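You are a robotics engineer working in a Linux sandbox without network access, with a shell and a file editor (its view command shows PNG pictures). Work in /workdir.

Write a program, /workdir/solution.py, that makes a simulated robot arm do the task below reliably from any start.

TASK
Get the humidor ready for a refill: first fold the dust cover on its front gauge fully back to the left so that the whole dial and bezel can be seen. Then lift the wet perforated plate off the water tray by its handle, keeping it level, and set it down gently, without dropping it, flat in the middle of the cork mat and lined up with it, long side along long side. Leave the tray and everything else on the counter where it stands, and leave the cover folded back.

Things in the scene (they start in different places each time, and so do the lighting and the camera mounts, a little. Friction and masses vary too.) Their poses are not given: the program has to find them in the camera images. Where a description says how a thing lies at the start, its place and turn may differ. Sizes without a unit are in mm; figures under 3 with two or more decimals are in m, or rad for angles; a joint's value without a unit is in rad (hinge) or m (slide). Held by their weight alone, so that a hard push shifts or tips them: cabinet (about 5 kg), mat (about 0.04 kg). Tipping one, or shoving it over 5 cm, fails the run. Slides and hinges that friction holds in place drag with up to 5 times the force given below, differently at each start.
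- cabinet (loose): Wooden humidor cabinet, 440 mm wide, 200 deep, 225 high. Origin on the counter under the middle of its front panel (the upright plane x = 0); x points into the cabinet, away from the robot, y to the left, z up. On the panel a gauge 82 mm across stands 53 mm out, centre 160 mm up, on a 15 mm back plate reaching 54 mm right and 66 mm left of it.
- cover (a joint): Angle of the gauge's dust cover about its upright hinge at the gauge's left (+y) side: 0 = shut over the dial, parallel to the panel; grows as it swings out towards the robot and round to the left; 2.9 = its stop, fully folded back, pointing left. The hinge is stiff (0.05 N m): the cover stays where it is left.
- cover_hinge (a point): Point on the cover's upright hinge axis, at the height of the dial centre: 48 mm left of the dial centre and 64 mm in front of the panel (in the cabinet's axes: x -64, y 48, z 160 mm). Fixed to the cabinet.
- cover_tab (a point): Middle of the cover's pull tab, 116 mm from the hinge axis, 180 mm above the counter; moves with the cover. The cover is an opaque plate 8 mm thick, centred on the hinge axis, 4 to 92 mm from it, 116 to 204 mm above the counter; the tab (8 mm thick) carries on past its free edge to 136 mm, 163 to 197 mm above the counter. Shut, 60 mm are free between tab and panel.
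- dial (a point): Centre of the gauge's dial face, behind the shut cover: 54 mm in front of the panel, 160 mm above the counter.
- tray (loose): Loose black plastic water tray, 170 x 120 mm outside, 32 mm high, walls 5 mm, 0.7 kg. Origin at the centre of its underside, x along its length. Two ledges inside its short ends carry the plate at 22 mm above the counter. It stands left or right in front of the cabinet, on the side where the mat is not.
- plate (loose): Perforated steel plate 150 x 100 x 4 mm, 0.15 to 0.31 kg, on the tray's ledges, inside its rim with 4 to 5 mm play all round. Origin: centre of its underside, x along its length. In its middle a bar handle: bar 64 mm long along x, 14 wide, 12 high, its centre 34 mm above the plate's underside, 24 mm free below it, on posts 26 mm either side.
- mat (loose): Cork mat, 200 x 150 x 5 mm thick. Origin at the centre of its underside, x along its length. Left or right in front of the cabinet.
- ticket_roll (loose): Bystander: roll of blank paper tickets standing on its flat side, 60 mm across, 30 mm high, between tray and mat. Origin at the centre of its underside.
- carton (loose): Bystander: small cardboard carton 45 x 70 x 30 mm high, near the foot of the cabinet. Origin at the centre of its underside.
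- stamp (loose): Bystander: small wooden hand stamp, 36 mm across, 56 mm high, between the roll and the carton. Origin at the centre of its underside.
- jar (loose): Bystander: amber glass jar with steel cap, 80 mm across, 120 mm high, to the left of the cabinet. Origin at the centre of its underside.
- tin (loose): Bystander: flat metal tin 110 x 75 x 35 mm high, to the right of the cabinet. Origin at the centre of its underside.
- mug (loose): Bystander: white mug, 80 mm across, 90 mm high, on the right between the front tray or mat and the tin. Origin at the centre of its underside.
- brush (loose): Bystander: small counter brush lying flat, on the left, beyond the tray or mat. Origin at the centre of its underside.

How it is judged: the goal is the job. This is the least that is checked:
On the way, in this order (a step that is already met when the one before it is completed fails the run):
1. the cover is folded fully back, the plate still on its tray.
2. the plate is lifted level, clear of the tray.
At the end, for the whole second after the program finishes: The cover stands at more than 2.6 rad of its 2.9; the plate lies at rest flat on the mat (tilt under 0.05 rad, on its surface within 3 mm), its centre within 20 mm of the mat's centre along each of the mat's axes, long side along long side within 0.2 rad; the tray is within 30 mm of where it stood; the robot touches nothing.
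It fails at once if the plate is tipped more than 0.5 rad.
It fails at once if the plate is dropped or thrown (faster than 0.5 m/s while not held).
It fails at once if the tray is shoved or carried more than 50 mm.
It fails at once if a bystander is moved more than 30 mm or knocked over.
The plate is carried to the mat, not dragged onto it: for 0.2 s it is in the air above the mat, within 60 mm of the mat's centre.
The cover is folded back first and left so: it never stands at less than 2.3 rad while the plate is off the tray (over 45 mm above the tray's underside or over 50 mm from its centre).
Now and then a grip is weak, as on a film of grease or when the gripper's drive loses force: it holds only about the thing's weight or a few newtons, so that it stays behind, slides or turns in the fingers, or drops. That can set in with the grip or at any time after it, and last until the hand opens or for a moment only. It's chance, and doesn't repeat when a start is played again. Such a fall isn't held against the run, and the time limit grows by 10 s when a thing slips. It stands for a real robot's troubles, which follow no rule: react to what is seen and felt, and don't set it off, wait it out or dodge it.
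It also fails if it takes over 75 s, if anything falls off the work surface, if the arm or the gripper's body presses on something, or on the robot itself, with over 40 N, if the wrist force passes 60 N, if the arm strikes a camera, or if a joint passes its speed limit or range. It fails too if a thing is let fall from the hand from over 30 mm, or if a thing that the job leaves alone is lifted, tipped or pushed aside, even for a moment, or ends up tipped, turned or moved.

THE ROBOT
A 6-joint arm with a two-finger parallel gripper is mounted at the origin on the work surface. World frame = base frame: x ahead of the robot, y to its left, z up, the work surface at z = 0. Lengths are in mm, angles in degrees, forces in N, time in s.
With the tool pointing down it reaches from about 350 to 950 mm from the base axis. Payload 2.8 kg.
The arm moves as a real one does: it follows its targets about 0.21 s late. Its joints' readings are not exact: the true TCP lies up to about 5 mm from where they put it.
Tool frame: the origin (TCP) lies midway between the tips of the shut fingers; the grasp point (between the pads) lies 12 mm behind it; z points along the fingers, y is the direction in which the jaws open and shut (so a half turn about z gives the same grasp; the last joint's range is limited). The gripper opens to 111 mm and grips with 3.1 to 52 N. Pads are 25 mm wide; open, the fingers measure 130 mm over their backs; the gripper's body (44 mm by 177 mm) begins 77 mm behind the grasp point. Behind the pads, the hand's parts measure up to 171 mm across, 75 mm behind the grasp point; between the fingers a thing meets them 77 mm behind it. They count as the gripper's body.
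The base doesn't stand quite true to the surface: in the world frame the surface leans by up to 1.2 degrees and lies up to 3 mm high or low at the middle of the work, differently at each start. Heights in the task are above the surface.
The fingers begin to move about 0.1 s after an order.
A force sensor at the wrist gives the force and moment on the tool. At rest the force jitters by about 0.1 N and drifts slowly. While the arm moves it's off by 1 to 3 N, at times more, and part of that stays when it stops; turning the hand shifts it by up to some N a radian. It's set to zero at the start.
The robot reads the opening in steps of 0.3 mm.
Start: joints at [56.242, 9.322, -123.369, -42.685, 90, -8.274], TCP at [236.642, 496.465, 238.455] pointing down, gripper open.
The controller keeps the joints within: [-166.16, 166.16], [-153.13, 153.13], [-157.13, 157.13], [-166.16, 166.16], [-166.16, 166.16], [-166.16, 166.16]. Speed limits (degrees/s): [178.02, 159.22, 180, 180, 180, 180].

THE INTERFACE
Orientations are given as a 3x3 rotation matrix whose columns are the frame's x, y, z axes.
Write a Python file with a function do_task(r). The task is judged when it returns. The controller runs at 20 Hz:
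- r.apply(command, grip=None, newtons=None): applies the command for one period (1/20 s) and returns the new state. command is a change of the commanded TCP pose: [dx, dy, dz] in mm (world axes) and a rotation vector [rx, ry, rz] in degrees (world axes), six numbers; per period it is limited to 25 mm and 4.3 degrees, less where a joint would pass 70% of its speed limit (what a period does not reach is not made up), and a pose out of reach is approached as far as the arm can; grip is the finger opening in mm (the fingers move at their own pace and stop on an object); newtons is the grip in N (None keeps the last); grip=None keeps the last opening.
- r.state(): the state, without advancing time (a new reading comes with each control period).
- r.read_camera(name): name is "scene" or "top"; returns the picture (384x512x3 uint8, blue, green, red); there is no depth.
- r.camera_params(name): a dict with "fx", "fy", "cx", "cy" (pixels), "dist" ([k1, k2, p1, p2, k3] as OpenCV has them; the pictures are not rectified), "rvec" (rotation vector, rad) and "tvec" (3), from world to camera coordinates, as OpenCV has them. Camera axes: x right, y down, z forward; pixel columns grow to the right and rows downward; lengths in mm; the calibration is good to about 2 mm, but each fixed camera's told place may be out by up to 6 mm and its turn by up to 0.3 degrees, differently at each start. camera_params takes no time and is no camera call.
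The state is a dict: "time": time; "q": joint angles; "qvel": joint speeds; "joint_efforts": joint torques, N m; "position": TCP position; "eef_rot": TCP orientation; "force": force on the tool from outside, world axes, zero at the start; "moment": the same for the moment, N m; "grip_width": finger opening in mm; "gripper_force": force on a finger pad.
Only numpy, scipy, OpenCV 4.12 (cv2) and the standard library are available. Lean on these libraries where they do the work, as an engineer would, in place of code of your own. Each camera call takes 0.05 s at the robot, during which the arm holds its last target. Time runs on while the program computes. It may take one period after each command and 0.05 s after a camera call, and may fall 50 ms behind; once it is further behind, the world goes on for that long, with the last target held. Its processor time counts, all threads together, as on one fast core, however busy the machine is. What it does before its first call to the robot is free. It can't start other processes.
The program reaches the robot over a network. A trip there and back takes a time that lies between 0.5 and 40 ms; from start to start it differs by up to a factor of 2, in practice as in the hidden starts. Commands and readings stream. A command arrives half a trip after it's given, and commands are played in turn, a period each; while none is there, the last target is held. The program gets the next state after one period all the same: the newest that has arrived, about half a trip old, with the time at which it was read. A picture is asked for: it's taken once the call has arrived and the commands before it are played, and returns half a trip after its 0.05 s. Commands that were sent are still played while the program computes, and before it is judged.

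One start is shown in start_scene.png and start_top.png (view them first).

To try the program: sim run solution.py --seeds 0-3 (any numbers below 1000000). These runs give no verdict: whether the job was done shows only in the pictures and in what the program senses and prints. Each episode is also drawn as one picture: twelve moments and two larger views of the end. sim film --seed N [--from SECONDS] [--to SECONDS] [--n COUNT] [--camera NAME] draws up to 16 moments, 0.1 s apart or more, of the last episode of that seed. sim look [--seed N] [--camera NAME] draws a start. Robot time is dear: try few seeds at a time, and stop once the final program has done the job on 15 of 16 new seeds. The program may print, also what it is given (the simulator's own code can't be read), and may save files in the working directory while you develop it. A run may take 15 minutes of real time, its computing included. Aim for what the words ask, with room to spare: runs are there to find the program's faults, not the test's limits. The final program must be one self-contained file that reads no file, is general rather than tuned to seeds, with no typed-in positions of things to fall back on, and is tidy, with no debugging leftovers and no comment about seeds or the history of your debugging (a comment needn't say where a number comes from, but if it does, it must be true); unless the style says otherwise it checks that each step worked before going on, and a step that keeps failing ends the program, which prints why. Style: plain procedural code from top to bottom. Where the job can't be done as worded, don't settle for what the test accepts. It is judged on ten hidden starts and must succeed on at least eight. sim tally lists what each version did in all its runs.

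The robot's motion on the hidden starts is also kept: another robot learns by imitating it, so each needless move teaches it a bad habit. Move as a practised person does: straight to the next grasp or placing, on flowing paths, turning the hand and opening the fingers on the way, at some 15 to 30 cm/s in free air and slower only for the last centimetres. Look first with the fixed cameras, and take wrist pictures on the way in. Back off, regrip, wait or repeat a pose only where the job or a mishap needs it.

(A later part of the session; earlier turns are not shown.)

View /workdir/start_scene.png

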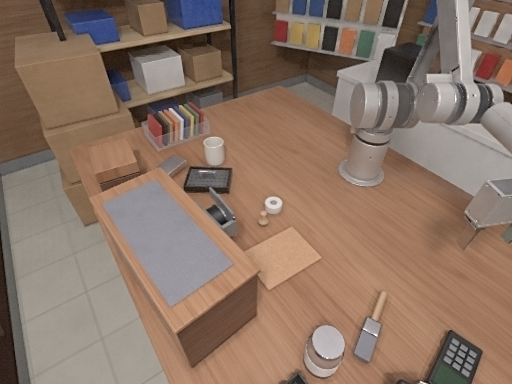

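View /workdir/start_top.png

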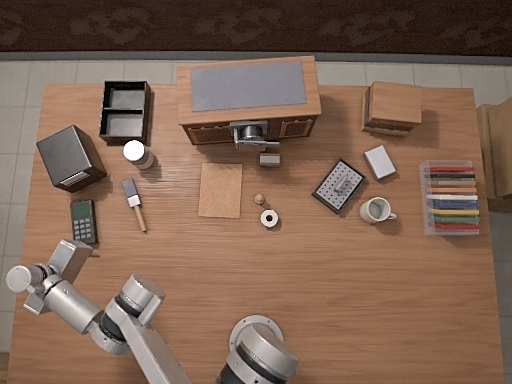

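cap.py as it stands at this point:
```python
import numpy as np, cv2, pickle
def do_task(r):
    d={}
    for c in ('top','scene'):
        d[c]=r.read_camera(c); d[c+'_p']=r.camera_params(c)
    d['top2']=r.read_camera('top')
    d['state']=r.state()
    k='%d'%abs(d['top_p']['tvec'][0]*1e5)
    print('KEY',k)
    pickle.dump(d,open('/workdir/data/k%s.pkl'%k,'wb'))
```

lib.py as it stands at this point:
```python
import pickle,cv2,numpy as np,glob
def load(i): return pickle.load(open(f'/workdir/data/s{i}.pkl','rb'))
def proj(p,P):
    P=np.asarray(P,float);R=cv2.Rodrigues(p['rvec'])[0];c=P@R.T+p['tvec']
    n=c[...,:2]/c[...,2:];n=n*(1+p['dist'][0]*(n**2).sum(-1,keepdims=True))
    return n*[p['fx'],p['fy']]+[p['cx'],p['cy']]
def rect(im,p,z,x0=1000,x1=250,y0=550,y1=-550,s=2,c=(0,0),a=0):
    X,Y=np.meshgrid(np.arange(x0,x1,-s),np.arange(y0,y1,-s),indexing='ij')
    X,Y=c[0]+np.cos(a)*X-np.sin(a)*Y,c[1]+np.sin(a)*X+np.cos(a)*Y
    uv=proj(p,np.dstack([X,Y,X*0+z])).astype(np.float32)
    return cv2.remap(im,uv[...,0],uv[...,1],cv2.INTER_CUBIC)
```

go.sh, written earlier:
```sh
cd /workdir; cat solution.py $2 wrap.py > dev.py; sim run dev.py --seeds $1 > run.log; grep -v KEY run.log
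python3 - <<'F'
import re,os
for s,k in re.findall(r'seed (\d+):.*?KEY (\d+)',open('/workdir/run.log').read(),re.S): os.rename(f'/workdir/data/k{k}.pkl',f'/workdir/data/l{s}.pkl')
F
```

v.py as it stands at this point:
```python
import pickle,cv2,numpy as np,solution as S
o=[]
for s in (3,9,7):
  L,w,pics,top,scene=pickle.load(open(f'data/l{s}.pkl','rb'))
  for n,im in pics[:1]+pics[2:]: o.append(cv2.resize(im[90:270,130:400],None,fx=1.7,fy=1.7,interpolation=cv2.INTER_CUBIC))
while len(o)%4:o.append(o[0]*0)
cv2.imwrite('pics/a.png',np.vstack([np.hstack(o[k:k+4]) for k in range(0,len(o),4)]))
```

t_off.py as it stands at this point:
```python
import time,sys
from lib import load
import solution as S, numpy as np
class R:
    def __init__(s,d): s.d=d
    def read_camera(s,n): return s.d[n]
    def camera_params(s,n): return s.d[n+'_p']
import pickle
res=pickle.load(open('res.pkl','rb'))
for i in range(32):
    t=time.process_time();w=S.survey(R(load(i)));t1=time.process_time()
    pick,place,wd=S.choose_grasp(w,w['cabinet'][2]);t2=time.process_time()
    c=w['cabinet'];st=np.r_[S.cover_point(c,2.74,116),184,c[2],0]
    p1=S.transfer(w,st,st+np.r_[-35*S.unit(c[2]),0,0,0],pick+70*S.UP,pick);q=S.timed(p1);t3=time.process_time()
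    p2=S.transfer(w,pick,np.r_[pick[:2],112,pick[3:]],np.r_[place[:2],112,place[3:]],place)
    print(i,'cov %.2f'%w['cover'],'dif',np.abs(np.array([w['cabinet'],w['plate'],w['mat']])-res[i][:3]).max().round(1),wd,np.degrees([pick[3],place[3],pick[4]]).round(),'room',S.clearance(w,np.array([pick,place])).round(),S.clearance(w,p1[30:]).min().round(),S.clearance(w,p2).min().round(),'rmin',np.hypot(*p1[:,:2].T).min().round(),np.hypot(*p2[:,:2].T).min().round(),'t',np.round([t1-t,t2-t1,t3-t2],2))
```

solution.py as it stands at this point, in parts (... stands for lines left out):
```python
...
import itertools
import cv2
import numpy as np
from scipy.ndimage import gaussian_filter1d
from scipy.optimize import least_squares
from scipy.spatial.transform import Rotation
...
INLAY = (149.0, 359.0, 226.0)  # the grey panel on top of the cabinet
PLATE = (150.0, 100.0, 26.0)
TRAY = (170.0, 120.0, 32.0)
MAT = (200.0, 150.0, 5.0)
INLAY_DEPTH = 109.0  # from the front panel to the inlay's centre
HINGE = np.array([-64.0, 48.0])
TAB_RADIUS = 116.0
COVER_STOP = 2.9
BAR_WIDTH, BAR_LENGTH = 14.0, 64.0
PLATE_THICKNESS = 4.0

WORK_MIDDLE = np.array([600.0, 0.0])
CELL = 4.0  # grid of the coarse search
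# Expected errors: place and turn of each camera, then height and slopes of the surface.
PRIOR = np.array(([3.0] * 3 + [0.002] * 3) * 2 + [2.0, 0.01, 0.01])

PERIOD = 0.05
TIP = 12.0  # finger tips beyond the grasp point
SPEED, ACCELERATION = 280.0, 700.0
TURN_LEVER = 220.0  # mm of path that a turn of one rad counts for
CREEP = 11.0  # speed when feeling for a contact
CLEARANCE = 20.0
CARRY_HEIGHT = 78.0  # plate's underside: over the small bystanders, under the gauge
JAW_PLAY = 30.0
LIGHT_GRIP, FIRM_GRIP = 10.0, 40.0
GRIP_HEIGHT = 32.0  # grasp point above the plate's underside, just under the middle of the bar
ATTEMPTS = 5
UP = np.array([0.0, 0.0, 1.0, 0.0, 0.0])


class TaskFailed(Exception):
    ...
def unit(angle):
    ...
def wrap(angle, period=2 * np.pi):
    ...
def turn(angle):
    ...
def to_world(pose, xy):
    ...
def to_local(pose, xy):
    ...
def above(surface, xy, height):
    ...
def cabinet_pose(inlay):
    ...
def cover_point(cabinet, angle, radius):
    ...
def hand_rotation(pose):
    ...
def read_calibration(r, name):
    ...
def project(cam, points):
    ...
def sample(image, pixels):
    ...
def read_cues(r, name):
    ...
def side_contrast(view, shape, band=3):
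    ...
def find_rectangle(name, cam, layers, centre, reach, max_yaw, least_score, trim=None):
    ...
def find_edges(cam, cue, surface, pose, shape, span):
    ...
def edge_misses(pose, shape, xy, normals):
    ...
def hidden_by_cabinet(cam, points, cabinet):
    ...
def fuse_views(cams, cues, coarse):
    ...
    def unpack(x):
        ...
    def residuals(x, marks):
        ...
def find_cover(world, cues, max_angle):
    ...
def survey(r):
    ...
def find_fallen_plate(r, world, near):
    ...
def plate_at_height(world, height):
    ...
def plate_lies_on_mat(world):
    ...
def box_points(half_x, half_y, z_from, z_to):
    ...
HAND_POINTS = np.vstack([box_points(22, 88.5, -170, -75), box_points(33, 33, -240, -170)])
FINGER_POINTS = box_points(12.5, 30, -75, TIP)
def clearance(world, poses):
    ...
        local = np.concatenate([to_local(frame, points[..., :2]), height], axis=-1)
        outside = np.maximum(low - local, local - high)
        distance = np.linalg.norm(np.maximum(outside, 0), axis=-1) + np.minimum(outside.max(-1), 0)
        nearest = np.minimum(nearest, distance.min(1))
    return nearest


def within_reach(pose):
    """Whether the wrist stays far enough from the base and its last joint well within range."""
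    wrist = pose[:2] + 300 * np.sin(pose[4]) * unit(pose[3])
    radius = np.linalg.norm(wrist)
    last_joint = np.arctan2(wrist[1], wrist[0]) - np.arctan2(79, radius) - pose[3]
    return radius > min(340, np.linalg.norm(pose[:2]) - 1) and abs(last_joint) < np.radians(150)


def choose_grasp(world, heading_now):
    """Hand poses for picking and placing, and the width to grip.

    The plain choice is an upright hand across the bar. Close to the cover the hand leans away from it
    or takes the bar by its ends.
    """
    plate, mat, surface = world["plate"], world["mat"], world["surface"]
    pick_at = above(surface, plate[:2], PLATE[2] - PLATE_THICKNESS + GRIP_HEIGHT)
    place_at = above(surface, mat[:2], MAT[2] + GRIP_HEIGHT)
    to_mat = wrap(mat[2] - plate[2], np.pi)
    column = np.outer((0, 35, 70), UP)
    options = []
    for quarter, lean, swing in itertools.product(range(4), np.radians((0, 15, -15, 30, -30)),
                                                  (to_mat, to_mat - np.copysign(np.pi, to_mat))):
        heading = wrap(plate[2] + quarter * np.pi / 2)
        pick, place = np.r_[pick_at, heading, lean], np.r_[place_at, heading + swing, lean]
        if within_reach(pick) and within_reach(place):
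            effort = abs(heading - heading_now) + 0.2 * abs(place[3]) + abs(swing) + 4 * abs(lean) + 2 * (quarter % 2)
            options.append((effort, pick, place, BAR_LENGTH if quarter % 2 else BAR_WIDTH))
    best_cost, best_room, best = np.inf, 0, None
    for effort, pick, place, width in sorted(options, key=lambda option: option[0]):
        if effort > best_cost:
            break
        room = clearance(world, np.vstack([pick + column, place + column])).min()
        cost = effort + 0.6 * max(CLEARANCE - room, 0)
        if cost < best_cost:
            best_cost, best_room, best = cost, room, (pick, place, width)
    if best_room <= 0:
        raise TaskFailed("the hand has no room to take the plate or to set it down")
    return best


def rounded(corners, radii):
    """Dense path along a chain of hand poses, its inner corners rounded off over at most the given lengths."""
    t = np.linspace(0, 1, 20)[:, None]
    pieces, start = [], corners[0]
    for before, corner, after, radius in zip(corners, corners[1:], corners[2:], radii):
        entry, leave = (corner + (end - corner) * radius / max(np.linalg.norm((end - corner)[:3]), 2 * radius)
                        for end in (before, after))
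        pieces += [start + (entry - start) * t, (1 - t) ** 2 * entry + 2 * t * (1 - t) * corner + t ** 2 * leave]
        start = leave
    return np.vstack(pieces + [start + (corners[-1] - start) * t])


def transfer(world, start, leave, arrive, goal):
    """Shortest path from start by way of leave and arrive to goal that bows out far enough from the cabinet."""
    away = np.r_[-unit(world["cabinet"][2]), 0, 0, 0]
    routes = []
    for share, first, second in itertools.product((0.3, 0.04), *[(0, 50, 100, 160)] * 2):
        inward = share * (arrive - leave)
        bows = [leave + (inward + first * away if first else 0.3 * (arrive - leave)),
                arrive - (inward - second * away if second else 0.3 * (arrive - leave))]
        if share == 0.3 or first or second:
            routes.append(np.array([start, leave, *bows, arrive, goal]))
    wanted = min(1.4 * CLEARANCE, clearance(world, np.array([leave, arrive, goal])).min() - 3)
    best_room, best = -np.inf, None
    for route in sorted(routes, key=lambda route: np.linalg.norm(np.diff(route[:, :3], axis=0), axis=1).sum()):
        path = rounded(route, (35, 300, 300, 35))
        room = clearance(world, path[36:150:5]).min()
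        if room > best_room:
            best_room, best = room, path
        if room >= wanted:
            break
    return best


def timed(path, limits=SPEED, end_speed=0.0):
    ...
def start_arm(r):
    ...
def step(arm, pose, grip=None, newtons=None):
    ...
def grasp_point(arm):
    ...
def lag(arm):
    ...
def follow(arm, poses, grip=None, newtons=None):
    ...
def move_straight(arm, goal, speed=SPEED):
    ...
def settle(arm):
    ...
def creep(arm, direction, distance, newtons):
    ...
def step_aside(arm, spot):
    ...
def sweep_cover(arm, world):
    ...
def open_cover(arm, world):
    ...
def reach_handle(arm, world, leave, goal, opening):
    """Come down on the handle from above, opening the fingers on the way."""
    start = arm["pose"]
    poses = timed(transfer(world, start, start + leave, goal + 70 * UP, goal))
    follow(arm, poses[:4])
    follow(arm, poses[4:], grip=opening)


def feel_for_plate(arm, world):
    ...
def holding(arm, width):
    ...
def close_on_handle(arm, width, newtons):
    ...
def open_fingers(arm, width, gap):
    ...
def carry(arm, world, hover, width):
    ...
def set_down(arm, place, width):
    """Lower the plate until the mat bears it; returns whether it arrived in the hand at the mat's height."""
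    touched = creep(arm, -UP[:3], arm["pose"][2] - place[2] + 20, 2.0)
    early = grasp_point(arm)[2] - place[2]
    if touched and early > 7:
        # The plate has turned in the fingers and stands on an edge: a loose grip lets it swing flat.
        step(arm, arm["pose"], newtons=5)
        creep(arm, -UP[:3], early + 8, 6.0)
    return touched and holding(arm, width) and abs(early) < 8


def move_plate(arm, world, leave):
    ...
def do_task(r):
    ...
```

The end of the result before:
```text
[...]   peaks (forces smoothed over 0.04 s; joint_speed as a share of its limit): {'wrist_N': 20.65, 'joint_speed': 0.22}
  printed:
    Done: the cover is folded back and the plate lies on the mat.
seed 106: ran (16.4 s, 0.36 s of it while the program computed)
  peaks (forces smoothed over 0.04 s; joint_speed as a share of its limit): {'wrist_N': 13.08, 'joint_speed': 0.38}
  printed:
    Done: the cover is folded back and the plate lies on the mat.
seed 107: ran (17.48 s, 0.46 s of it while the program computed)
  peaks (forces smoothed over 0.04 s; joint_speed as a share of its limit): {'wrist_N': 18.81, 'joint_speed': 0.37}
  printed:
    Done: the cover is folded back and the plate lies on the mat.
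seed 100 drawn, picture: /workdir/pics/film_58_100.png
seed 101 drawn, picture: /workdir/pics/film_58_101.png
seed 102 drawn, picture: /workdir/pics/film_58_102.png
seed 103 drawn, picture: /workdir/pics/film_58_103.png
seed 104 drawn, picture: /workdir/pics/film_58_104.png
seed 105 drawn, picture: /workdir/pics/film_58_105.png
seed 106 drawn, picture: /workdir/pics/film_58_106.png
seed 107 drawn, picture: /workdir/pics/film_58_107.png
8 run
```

```bash
cd /workdir; sim tally | tail -2; cat > ends.py <<'E'
import cv2,sys,glob,numpy as np
o=[]
for s in range(int(sys.argv[1]),int(sys.argv[1])+8):
    im=cv2.imread(sorted(glob.glob(f'pics/film_*_{s}.png'))[-1])[675:]
    t=cv2.resize(np.hstack([im[60:340,130:490],im[130:410,680:1040]]),None,fx=1.35,fy=1.35,interpolation=cv2.INTER_CUBIC);cv2.putText(t,str(s),(5,25),0,.8,(0,255,255),2);o.append(t)
cv2.imwrite('pics/a.png',np.vstack([np.hstack(o[k:k+2]) for k in range(0,8,2)]))
E
python3 ends.py 100
```

View /workdir/pics/a.png

```text
version 16, dev.py: 1 runs, on seeds 7; peak wrist force 20 N, highest fall 26 mm, largest shift of a thing to be left alone 0 mm
version 17, solution.py as it stands: 8 runs, on seeds 100-107; peak wrist force 26 N, highest fall 0 mm, largest shift of a thing to be left alone 2 mm
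```

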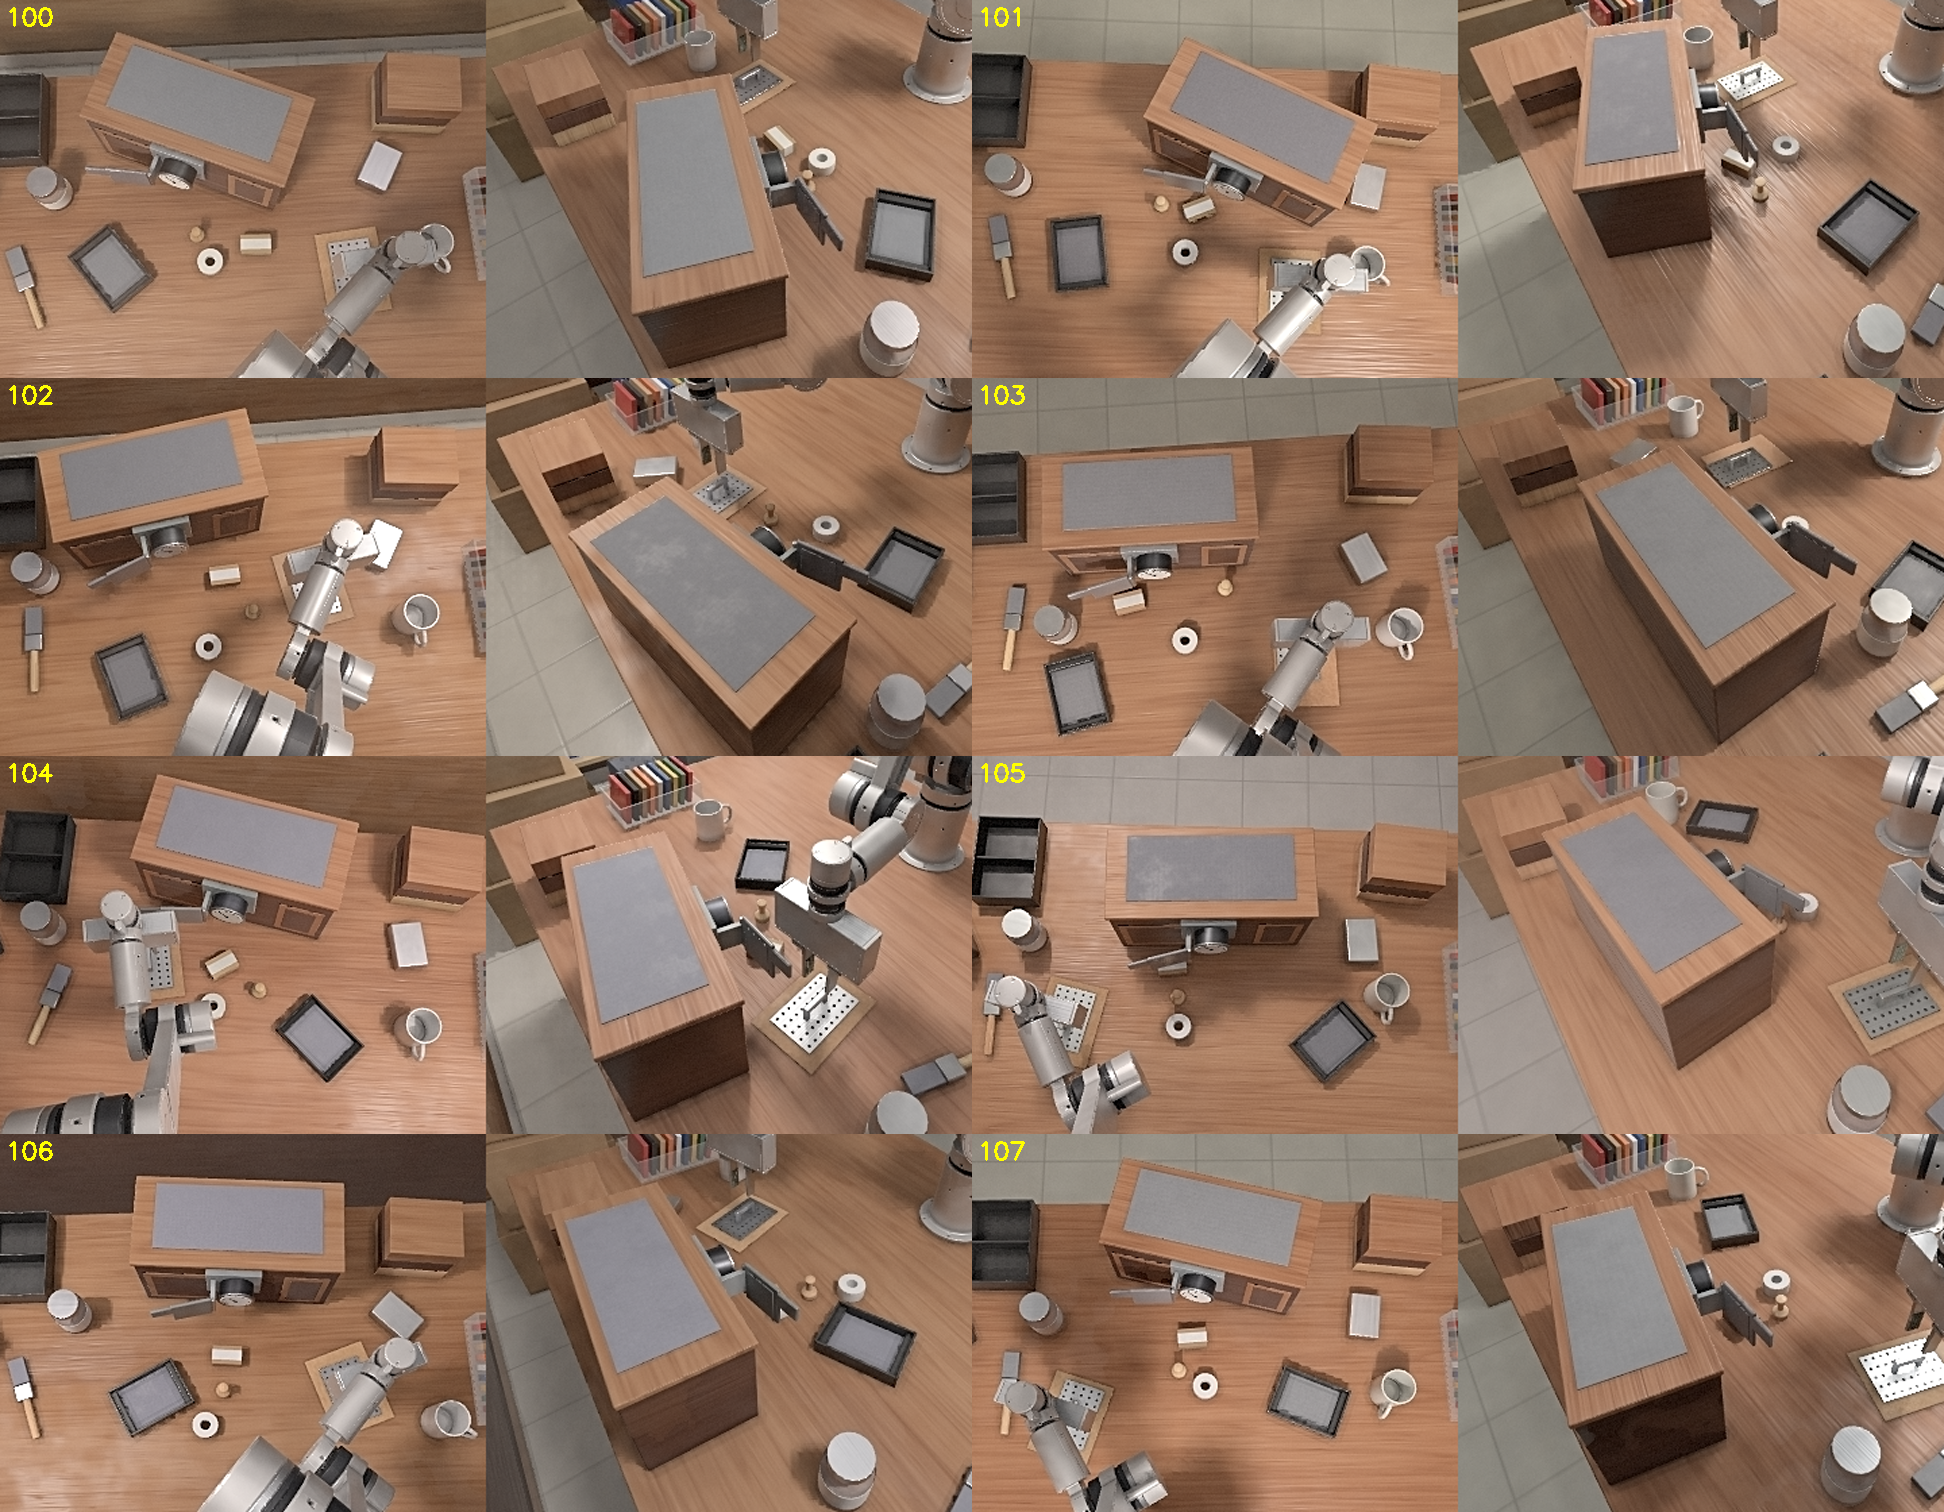

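```bash
cd /workdir; sim film --seed 103 --from 0 --to 16.5 --n 12 --camera top; sed -i 's/^/ /;s/^ //' cap.py; sim run cap.py --seeds 103 > cap.log; mv data/k*.pkl data/s103.pkl; cat > v.py <<'E'
from lib import *
import solution as S
class R:
    def __init__(s,d): s.d=d
    def read_camera(s,n): return s.d[n]
    def camera_params(s,n): return s.d[n+'_p']
d=load(103);w=S.survey(R(d));print({k:v for k,v in w.items() if k!='top'})
im=cv2.resize(d['top'],None,fx=3,fy=3,interpolation=cv2.INTER_CUBIC)
for k,sh in(('plate',S.PLATE),('mat',S.MAT)):
    for u in S.project(w['top'],S.above(w['surface'],S.to_world(w[k],np.array([[1,1],[1,-1],[-1,-1],[-1,1]])*np.array(sh[:2])/2),sh[2])): cv2.circle(im,tuple((u*3+1).round().astype(int)),3,(0,255,0),-1)
c=cv2.cvtColor(cv2.resize(np.clip(S.read_cues(R(d),'top')['cork']*200+100,0,255).astype(np.uint8),None,fx=3,fy=3),8)
e=cv2.resize(cv2.imread('pics/film_58_103.png')[775:925,800:1000],(800,600),interpolation=cv2.INTER_CUBIC)
cv2.imwrite('pics/a.png',np.hstack([im[300:900,350:1250],c[300:900,850:1250],e[:,200:]]))
E
python3 v.py
```

View /workdir/pics/a.png

```text
picture: /workdir/pics/part_1_103.png
{'surface': array([-7.24893022e-01,  9.66556977e-03,  2.60776956e-04]), 'cabinet': array([ 6.12738406e+02,  9.16926295e+01, -7.72048650e-03]), 'plate': array([3.26158322e+02, 2.95041924e+02, 1.93528639e-01]), 'mat': array([ 3.60795476e+02, -2.41191575e+02, -3.97000089e-02]), 'cover': np.float64(0.3)}
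```

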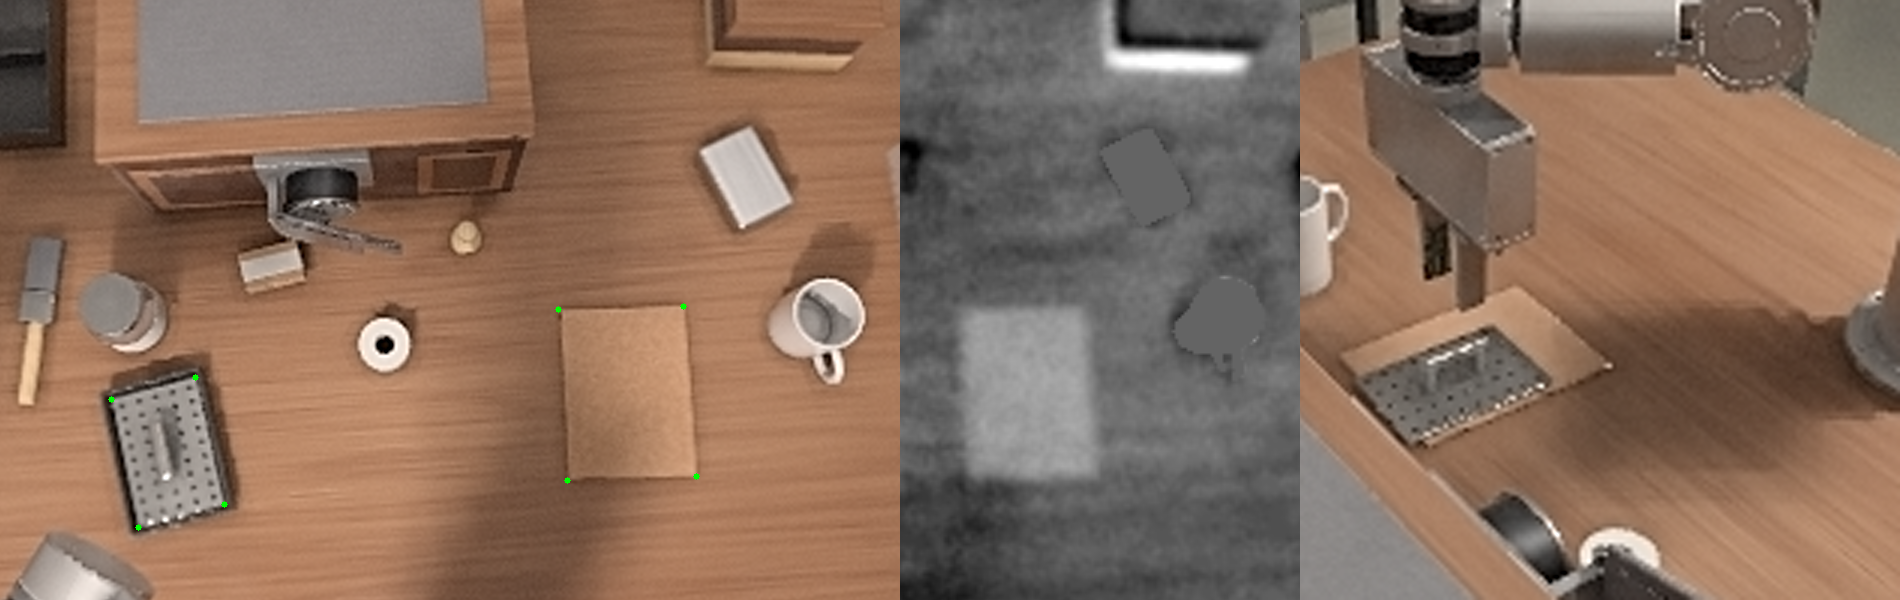

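```bash
cd /workdir; bash go.sh 103 >/dev/null; cat > v.py <<'E'
import pickle,numpy as np,glob
np.set_printoptions(suppress=True,precision=1,linewidth=200)
L=pickle.load(open('data/l103.pkl','rb'))[0]
c=np.cumsum([x[1][:3] for x in L],0)+L[0][3]['position']
for k in range(5,len(L),5):
    s=L[k][3]
    if L[k][0][:3] in('car','set','mov'): print(L[k][0],c[k-5],s['position'],np.hypot(*s['position'][:2]).round(),s['q'],s['force'])
Q=[];P=[];Z=[]
for f in glob.glob('data/l*.pkl'):
    for x in pickle.load(open(f,'rb'))[0]: Q.append(x[3]['q']);P.append(x[3]['position']);Z.append(x[3]['eef_rot'][:,2])
Q=np.array(Q);print(Q.min(0),Q.max(0))
E
python3 v.py
```

```text
carry.follow [326.2 295.   38.7] [326.6 295.5  39.6] 440.0 [  31.8   39.7 -148.9  -98.7   89.9   20.7] [-0.9 -0.7  2.4]
carry.follow [326.2 295.   40.4] [325.7 294.9  39.8] 439.0 [  31.8   39.4 -148.9  -98.3   89.9   20.7] [-0.2 -0.3 -1.6]
carry.follow [326.2 295.   47.2] [325.9 295.   50.4] 440.0 [  31.8   36.6 -149.1  -95.6   89.9   20.7] [-0.   0.2 -2.7]
carry.follow [326.2 294.8  71.1] [325.2 294.   76.8] 438.0 [  31.7   29.7 -149.4  -89.3   89.9   20.5] [-0.6  0.5 -2.3]
carry.follow [327.7 271.7  93.8] [326.8 264.1  94.4] 420.0 [  28.1   24.7 -152.2  -87.2   89.9   17.4] [-0.4  1.5 -0.9]
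carry.follow [331.6 211.5  94.7] [333.1 206.8  93.9] 392.0 [  20.2   23.5 -156.2  -89.1   89.9   11. ] [-0.5  0.1 -1.6]
carry.follow [335.7 147.   94.8] [355.4 151.8 100.7] 386.0 [  11.4   21.2 -157.   -87.6   89.9    3.7] [-0.3 -0.1 -1.7]
carry.follow [339.9  82.5  94.8] [372.8  91.2 104.4] 384.0 [   2.    19.5 -157.   -85.5   89.7   -4. ] [-0.8 -0.8 -2.4]
carry.follow [344.1  18.   94.8] [381.6  27.4 105.5] 383.0 [  -7.5   18.9 -157.   -84.8   89.5  -11.9] [-0.8  0.  -2. ]
carry.follow [348.2 -46.5  94.8] [381.7 -35.5 104.3] 383.0 [ -16.8   18.9 -156.6  -84.1   89.3  -19.5] [-0.3 -0.3 -2. ]
carry.follow [ 352.4 -111.    94.9] [388.  -99.9 106.6] 401.0 [ -25.3   19.2 -154.   -82.3   89.1  -26.4] [ 0.   0.3 -1.8]
carry.follow [ 356.6 -175.5   94.9] [ 392.8 -163.3  106.6] 425.0 [ -32.7   20.4 -150.1  -79.6   89.   -32.2] [-0.1 -0.2 -2. ]
carry.follow [ 359.9 -227.2   90.4] [ 394.6 -207.    96.5] 446.0 [ -37.3   23.7 -146.9  -79.5   88.9  -35.6] [-0.5 -0.5 -1.8]
carry.follow [ 360.8 -241.2   59.5] [ 394.4 -219.1   65.4] 451.0 [ -38.6   31.3 -146.2  -86.    88.9  -36.6] [-0.2 -0.3 -2.1]
set_down.creep [ 360.8 -241.2   33.5] [ 394.1 -220.3   42.4] 451.0 [ -38.7   36.8 -145.9  -91.1   88.9  -36.7] [-0.4  0.4 -1.9]
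set_down.creep [ 360.8 -241.2   27.3] [ 396.  -225.4   37.4] 456.0 [ -39.    38.6 -145.5  -93.    88.8  -36.8] [ 0.3  0.1 -1.4]
set_down.creep [ 360.8 -241.2   24.5] [ 396.  -226.6   33.8] 456.0 [ -39.2   39.5 -145.4  -93.9   88.8  -36.9] [-0.1  0.1 -1.8]
set_down.creep [ 360.8 -241.2   21.8] [ 395.9 -226.8   30.6] 456.0 [ -39.2   40.2 -145.3  -94.5   88.8  -36.9] [-0.4 -0.2 -1.4]
set_down.creep [ 360.8 -241.2   19. ] [ 396.  -226.8   27.8] 456.0 [ -39.2   40.9 -145.2  -95.1   88.8  -36.9] [-0.3  0.  -1.7]
set_down.creep [ 360.8 -241.2   16.3] [ 396.  -226.8   25.1] 456.0 [ -39.2   41.6 -145.1  -95.7   88.8  -36.9] [-0.2 -0.2 -1.5]
set_down.creep [ 360.8 -241.2   13.5] [ 396.5 -227.3   23. ] 457.0 [ -39.2   42.2 -145.1  -96.4   88.8  -36.9] [-2.2  0.1  7.8]
move_straight.follow [ 360.8 -241.2   22.8] [ 398.5 -228.9   31.9] 460.0 [ -39.2   40.2 -145.   -94.7   88.8  -36.9] [-0.1 -0.1  0. ]
move_straight.follow [ 360.8 -241.2   30.2] [ 395.9 -226.8   44.9] 456.0 [ -39.2   36.5 -145.4  -90.6   88.8  -36.9] [-0.5 -0.2 -0.8]
move_straight.follow [ 360.8 -241.2   72.1] [ 396.8 -227.6   85.4] 457.0 [ -39.2   27.1 -145.4  -81.7   88.8  -36.9] [0.9 0.  0.4]
[ -56.1   -5.1 -157.  -121.4   78.4 -107.9] [ 56.2  55.4 -98.2 -31.1  99.   64.3]
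```

```bash
cd /workdir; cat > v.py <<'E'
import pickle,numpy as np,glob
from scipy.optimize import least_squares
Q=[];P=[];Z=[];X=[]
for f in glob.glob('data/l*.pkl'):
    for x in pickle.load(open(f,'rb'))[0]: Q.append(x[3]['q']);P.append(x[3]['position']);Z.append(x[3]['eef_rot'][:,2])
Q=np.radians(Q);P=np.array(P);Z=np.array(Z)
def f(p):
    L6,off,L4,h,a,b,r0=p
    W=P-L6*Z;r=np.hypot(W[:,0],W[:,1]);q1=np.arctan2(W[:,1],W[:,0])-np.arcsin(off/r);rho=np.sqrt(r*r-off*off)
    pitch=np.arctan2(Z[:,0]*np.cos(q1)+Z[:,1]*np.sin(q1),-Z[:,2])
    D=np.hypot(rho-L4*np.cos(pitch)-r0*0,W[:,2]-L4*np.sin(pitch)-h)
    return np.r_[(q1-Q[:,0])*400,D-np.sqrt(a*a+b*b+2*a*b*np.cos(Q[:,2])),r0]
s=least_squares(f,[250,79,180,250,450,350,0]);print(s.x.round(1),np.abs(s.fun).max(),s.fun.std())
a,b=s.x[4:6];print('Dmin',np.sqrt(a*a+b*b+2*a*b*np.cos(np.radians(157.13))))
E
python3 v.py; cat > v2.py <<'E'
from lib import *
import solution as S
class R:
    def __init__(s,d): s.d=d
    def read_camera(s,n): return s.d[n]
    def camera_params(s,n): return s.d[n+'_p']
def disc(w,cue,z,c):
    cells=np.arange(-240,240,4.);g=np.stack(np.meshgrid(cells,cells,indexing='ij'),-1)+c
    v=S.sample(cue,S.project(w['top'],S.above(w['surface'],g,z)))
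    r=np.hypot(*np.mgrid[-15:16,-15:16])*4;i=(r<38)&(r>24);o=(r>44)&(r<58)
    sc=cv2.filter2D(v,-1,i/i.sum()-o/o.sum());k=np.unravel_index(sc.argmax(),sc.shape);return g[k],sc[k]
ims=[]
for i in list(range(32))+[103]:
    d=load(i);w=S.survey(R(d));cu=S.read_cues(R(d),'top')
    pick,place,wd=S.choose_grasp(w,w['cabinet'][2])
    p2=S.transfer(w,pick,np.r_[pick[:2],112,pick[3:]],np.r_[place[:2],112,place[3:]],place)
    out=[];im=d['top'].copy()
    for z,c in((120,(570,400)),(90,(470,-430))):
        xy,sc=disc(w,np.minimum(cu['grey'],.6),z,c)
        dd=[np.linalg.norm(np.maximum(abs(S.to_local(np.r_[p[:2],p[3]-pick[3]+w['plate'][2]],xy))-[75,50],0))-40 for p in p2]
        out+=[xy,round(float(sc),2),round(min(dd)),round(min(dd[0],dd[-1]))]
        cv2.circle(im,tuple(S.project(w['top'],np.r_[xy,z]).astype(int)),3,(0,255,0),-1)
    print(i,*out);ims.append(im[90:270,70:440])
ims+=[ims[0]*0]*2
cv2.imwrite('pics/a.png',np.vstack([np.hstack(ims[k:k+5]) for k in range(0,35,5)]))
E
python3 v2.py
```

View /workdir/pics/a.png

```text
[231.9  79.1 219.2 297.4 416.1 350.6   0. ] 4.547473508864641e-13 7.739049211255655e-14
Dmin 165.03480361046508
0 [426. 580.] 0.35 247 247 [ 558. -486.] 0.4 28 28
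1 [614. 448.] 0.37 71 71 [ 486. -442.] 0.4 75 75
2 [630. 432.] 0.43 148 148 [ 458. -414.] 0.43 61 61
3 [422. 576.] 0.28 182 182 [ 602. -366.] 0.37 31 31
4 [630. 400.] 0.39 125 125 [ 626. -402.] 0.38 41 41
5 [614. 384.] 0.34 151 151 [ 450. -386.] 0.37 84 84
6 [626. 436.] 0.41 211 211 [ 422. -438.] 0.4 64 64
7 [422. 580.] 0.33 217 217 [ 654. -414.] 0.36 126 126
8 [630. 396.] 0.37 183 183 [ 434. -438.] 0.39 118 118
9 [662. 356.] 0.36 172 175 [ 486. -442.] 0.39 89 89
10 [642. 384.] 0.37 83 83 [ 434. -470.] 0.39 52 52
11 [626. 412.] 0.41 209 209 [ 486. -438.] 0.43 74 74
12 [622. 392.] 0.4 208 208 [ 422. -494.] 0.38 158 158
13 [626. 428.] 0.3 168 168 [ 438. -446.] 0.37 84 84
14 [502. 528.] 0.36 93 93 [ 442. -422.] 0.36 83 83
15 [638. 384.] 0.38 156 156 [ 446. -458.] 0.24 74 74
16 [618. 452.] 0.38 138 138 [ 482. -458.] 0.42 196 196
17 [622. 436.] 0.29 167 167 [ 634. -370.] 0.34 206 206
18 [562. 316.] 0.39 107 107 [ 482. -422.] 0.4 170 170
19 [590. 424.] 0.36 101 101 [ 634. -374.] 0.37 158 159
20 [634. 380.] 0.38 58 58 [ 494. -398.] 0.37 72 73
21 [662. 364.] 0.33 137 137 [ 454. -426.] 0.43 164 164
22 [622. 416.] 0.36 128 128 [ 462. -426.] 0.4 135 135
23 [602. 424.] 0.37 207 207 [ 438. -466.] 0.36 90 90
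24 [650. 364.] 0.39 185 185 [ 462. -422.] 0.43 44 44
25 [630. 480.] 0.32 91 91 [ 398. -602.] 0.22 302 302
26 [426. 580.] 0.35 167 167 [ 490. -430.] 0.38 66 66
27 [426. 580.] 0.36 248 248 [ 486. -454.] 0.42 70 70
28 [610. 424.] 0.42 192 192 [ 626. -406.] 0.35 73 73
29 [806. 160.] 0.43 185 186 [ 490. -422.] 0.44 188 188
30 [806. 164.] 0.4 160 204 [ 418. -442.] 0.4 139 139
31 [610. 352.] 0.34 76 76 [ 502. -482.] 0.35 76 76
103 [474. 316.] 0.39 34 34 [ 422. -458.] 0.41 124 124
```

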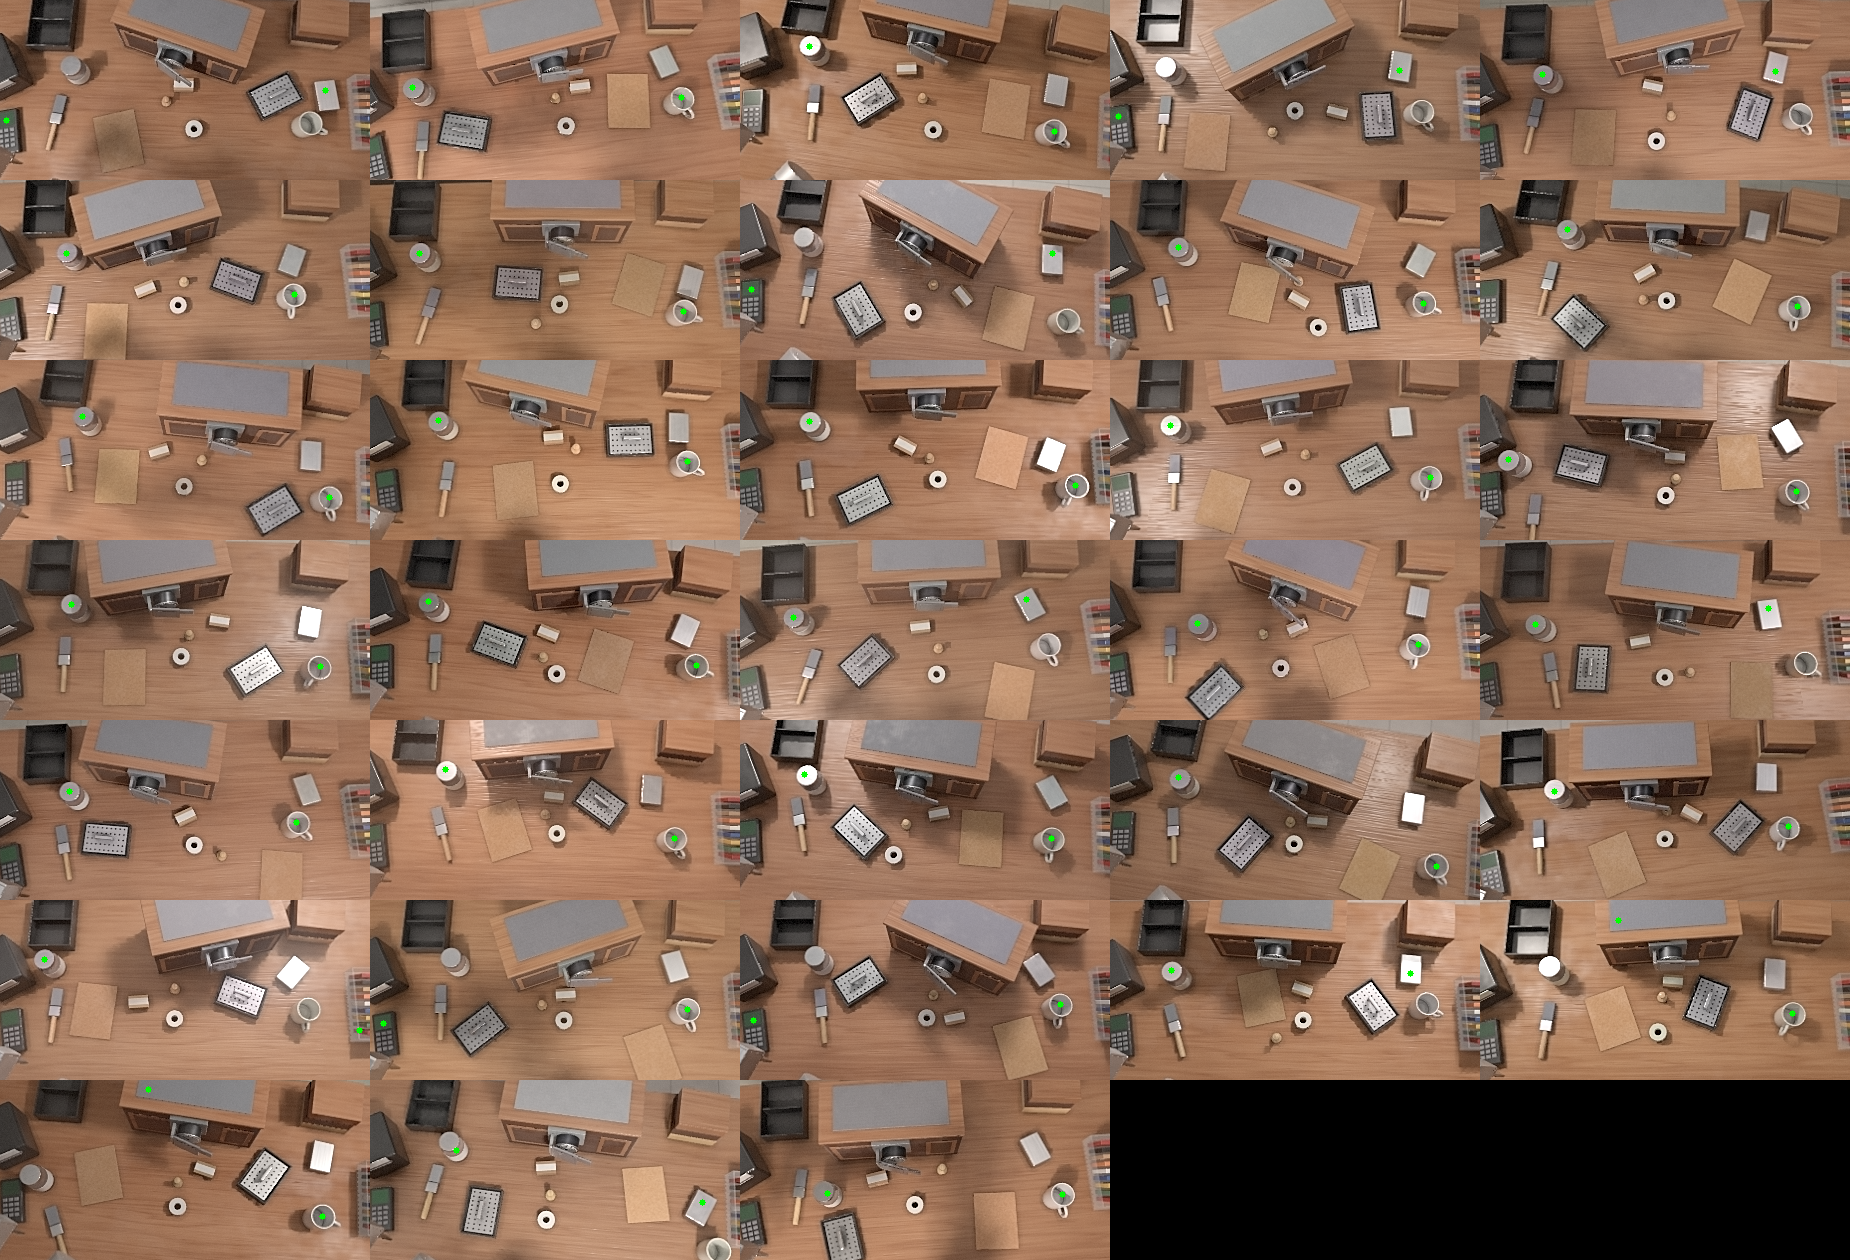

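```bash
cd /workdir; python3 - <<'E'
s=open('solution.py').read()
def rep(a,b):
    global s
    assert s.count(a)==1,a
    s=s.replace(a,b)
rep('''PERIOD = 0.05
''','''# The arm's links, fitted to its joint and pose readings.
WRIST_LENGTH = 220.0  # from the grasp point to joint 5
WRIST_OFFSET = 79.0  # of joint 5 from the upright plane in which the arm folds
WRIST_LINK = 219.0  # from joint 4 to joint 5
SHOULDER_HEIGHT = 297.0
LEAST_FOLD = 173.0  # from joint 2 to joint 4, with the elbow a little short of its limit

PERIOD = 0.05
''')
rep('JAW_PLAY = 30.0\n','APPROACH = 90.0  # straight descent to the handle; it begins higher than the jar\nJAW_PLAY = 30.0\n')
a=s.index('def within_reach');b=s.index('def choose_grasp')
s=s[:a]+'''def arm_posture(poses):
    """How much closer to the base the hand could come, and the first joint's angle, for each hand pose."""
    fingers = hand_rotation(poses)[..., 2]
    wrist = poses[:, :3] - WRIST_LENGTH * fingers
    radius = np.sqrt((wrist[:, :2] ** 2).sum(1) - WRIST_OFFSET ** 2)
    base_angle = np.arctan2(wrist[:, 1], wrist[:, 0]) - np.arctan2(WRIST_OFFSET, radius)
    pitch = np.arctan2((fingers[:, :2] * unit(base_angle)).sum(1), -fingers[:, 2])
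    rise = wrist[:, 2] - WRIST_LINK * np.sin(pitch) - SHOULDER_HEIGHT
    least = WRIST_LINK * np.cos(pitch) + np.sqrt(np.maximum(LEAST_FOLD ** 2 - rise ** 2, 0))
    return radius - least, base_angle


def within_reach(poses):
    """Whether the elbow and the last joint stay well within their ranges."""
    slack, base_angle = arm_posture(poses)
    return slack.min() > 0 and abs(base_angle - poses[:, 3]).max() < np.radians(150)


def around_base(path):
    """The path, eased outwards wherever it comes closer to the base than the arm can fold."""
    slack = arm_posture(path)[0]
    ease = np.clip(min(slack[0], slack[-1]), 1, 20)
    push = np.where(slack < -ease, -slack, np.maximum(ease - slack, 0) ** 2 / (4 * ease))
    outward = path[:, :2] / np.linalg.norm(path[:, :2], axis=1, keepdims=True)
    return np.column_stack([path[:, :2] + push[:, None] * outward, path[:, 2:]])


'''+s[b:]
rep('if within_reach(pick) and within_reach(place):','if within_reach(np.array([pick, place])):')
rep('np.outer((0, 35, 70), UP)','np.outer(np.linspace(0, APPROACH, 4), UP)')
rep('return np.vstack(pieces + [start + (corners[-1] - start) * t])','return around_base(np.vstack(pieces + [start + (corners[-1] - start) * t]))')
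rep('goal + 70 * UP','goal + APPROACH * UP')
rep('''returns whether it arrived in the hand at the mat's height."""''','''returns whether it arrived, still held, where it should."""''')
rep('''    return touched and holding(arm, width) and abs(early) < 8''','''    astray = np.linalg.norm(grasp_point(arm)[:2] - place[:2])
    return touched and holding(arm, width) and abs(early) < 8 and astray < 8''')
a=s.index('    routes = []');b=s.index('    wanted = min(')
s=s[:a]+'''    bows = [(0.3, 0), *itertools.product((0.3, 0.04), (50, 100, 160))]  # (share of the way, distance out)
    routes = [np.array([start, leave, leave + first * (arrive - leave) + first_out * away,
                        arrive - last * (arrive - leave) + last_out * away, arrive, goal])
              for (first, first_out), (last, last_out) in itertools.product(bows, bows)]
'''+s[b:]
open('solution.py','w').write(s)
t=open('t_off.py').read()
t=t.replace('range(32)','list(range(32))+[103]').replace("'dif',np.abs(np.array([w['cabinet'],w['plate'],w['mat']])-res[i][:3]).max().round(1),","").replace('pick+70*S.UP','pick+90*S.UP').replace("np.hypot(*p1[:,:2].T).min().round(),np.hypot(*p2[:,:2].T).min().round()","S.arm_posture(p1)[0].min().round(),S.arm_posture(p2)[0].min().round(),S.arm_posture(np.array([pick,place]))[0].round()")
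open('t_off.py','w').write(t)
E
python3 t_off.py
```

```text
0 cov 0.32 14.0 [-63.  14.   0.] room [ 63. 197.] 27.0 52.0 rmin 126.0 6.0 [249.  50.] t [0.54 0.   0.11]
1 cov 0.12 14.0 [75. -7.  0.] room [ 94. 135.] 35.0 18.0 rmin 110.0 46.0 [165. 193.] t [0.54 0.   0.02]
2 cov 0.20 14.0 [-49.  -2.   0.] room [ 63. 127.] 31.0 53.0 rmin 148.0 120.0 [149. 206.] t [0.54 0.   0.01]
3 cov 0.02 14.0 [ 4. -2.  0.] room [187. 111.] 31.0 12.0 rmin 44.0 0.0 [150.  78.] t [0.54 0.01 0.01]
4 cov 0.22 14.0 [-23.  -3.   0.] room [176. 132.] 30.0 70.0 rmin 148.0 57.0 [190.  99.] t [0.52 0.   0.01]
5 cov 0.00 14.0 [68. -3.  0.] room [111. 107.] 29.0 88.0 rmin 110.0 31.0 [161.  54.] t [0.52 0.   0.01]
6 cov 0.36 64.0 [-5. 70.  0.] room [37. 87.] 29.0 37.0 rmin 158.0 147.0 [159. 230.] t [0.53 0.01 0.01]
7 cov 0.10 14.0 [ 38. -10.   0.] room [142.  96.] 36.0 91.0 rmin 73.0 23.0 [ 74. 130.] t [0.62 0.   0.01]
8 cov 0.30 14.0 [  7. -13.   0.] room [76. 40.] 27.0 40.0 rmin 89.0 68.0 [ 90. 123.] t [0.55 0.   0.01]
9 cov 0.24 14.0 [ 55. -20.   0.] room [146. 108.] 35.0 108.0 rmin 70.0 39.0 [ 71. 210.] t [0.55 0.   0.01]
10 cov 0.18 14.0 [-56.   3.   0.] room [151. 113.] 30.0 51.0 rmin 79.0 28.0 [ 92. 142.] t [0.53 0.   0.01]
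11 cov 0.06 14.0 [-89.   6.   0.] room [ 94. 186.] 28.0 29.0 rmin 131.0 34.0 [240.  39.] t [0.55 0.   0.11]
12 cov 0.06 14.0 [-63. -16.   0.] room [148. 130.] 34.0 104.0 rmin 36.0 29.0 [ 38. 204.] t [0.57 0.   0.01]
13 cov 0.02 14.0 [-63. -17.   0.] room [153. 167.] 29.0 97.0 rmin 133.0 31.0 [146.  70.] t [0.53 0.   0.01]
14 cov 0.22 14.0 [79.  6. 15.] room [24. 29.] 22.0 12.0 rmin 197.0 103.0 [250. 267.] t [0.54 0.01 0.01]
15 cov 0.18 14.0 [-58.   2.   0.] room [204. 103.] 30.0 95.0 rmin 94.0 27.0 [113.  66.] t [0.54 0.   0.01]
16 cov 0.20 14.0 [ 75. -14.   0.] room [83. 80.] 34.0 50.0 rmin 120.0 31.0 [164. 127.] t [0.61 0.   0.02]
17 cov 0.06 14.0 [-51. -18.   0.] room [ 96. 296.] 30.0 69.0 rmin 120.0 3.0 [121.  40.] t [0.55 0.   0.01]
18 cov 0.34 14.0 [-46.  17.   0.] room [249. 114.] 37.0 114.0 rmin 39.0 1.0 [41. 64.] t [0.63 0.   0.01]
19 cov 0.08 14.0 [-4. -3.  0.] room [ 85. 185.] 31.0 84.0 rmin 119.0 12.0 [121.  85.] t [0.55 0.   0.01]
20 cov 0.14 14.0 [-98.  -8.   0.] room [ 31. 301.] 29.0 31.0 rmin 160.0 3.0 [162.  69.] t [0.57 0.   0.03]
21 cov 0.24 14.0 [55. 19.  0.] room [57. 70.] 28.0 57.0 rmin 187.0 111.0 [218. 116.] t [0.54 0.   0.01]
22 cov 0.18 14.0 [ 51.  -1. -15.] room [ 31. 129.] 31.0 31.0 rmin 71.0 15.0 [89. 84.] t [0.56 0.01 0.01]
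23 cov 0.22 14.0 [-32. -18.   0.] room [ 76. 142.] 31.0 76.0 rmin 69.0 21.0 [71. 85.] t [0.64 0.   0.01]
24 cov 0.18 14.0 [-48.  18.   0.] room [ 73. 114.] 27.0 61.0 rmin 117.0 31.0 [161.  43.] t [0.61 0.   0.01]
25 cov 0.00 14.0 [69. -7.  0.] room [ 46. 190.] 29.0 25.0 rmin 135.0 63.0 [176. 186.] t [0.61 0.   0.01]
26 cov 0.28 14.0 [-51.  17.   0.] room [146. 301.] 31.0 36.0 rmin 50.0 0.0 [116.  71.] t [0.58 0.   0.02]
27 cov 0.32 14.0 [-56.  14.   0.] room [ 78. 159.] 28.0 59.0 rmin 227.0 46.0 [246.  85.] t [0.56 0.   0.01]
28 cov 0.02 14.0 [35. 13.  0.] room [167.  43.] 28.0 43.0 rmin 167.0 147.0 [196. 173.] t [0.57 0.   0.01]
29 cov 0.04 14.0 [-22.  20.   0.] room [58. 57.] 28.0 57.0 rmin 165.0 121.0 [166. 136.] t [0.58 0.   0.01]
30 cov 0.26 14.0 [-33.  16.   0.] room [32. 60.] 26.0 32.0 rmin 182.0 114.0 [219. 225.] t [0.59 0.   0.01]
31 cov 0.22 14.0 [-3.  8.  0.] room [147.  98.] 33.0 98.0 rmin 101.0 74.0 [102. 229.] t [0.55 0.   0.01]
103 cov 0.30 14.0 [11. -2.  0.] room [151. 222.] 34.0 130.0 rmin 41.0 0.0 [43. 40.] t [0.57 0.   0.01]
```

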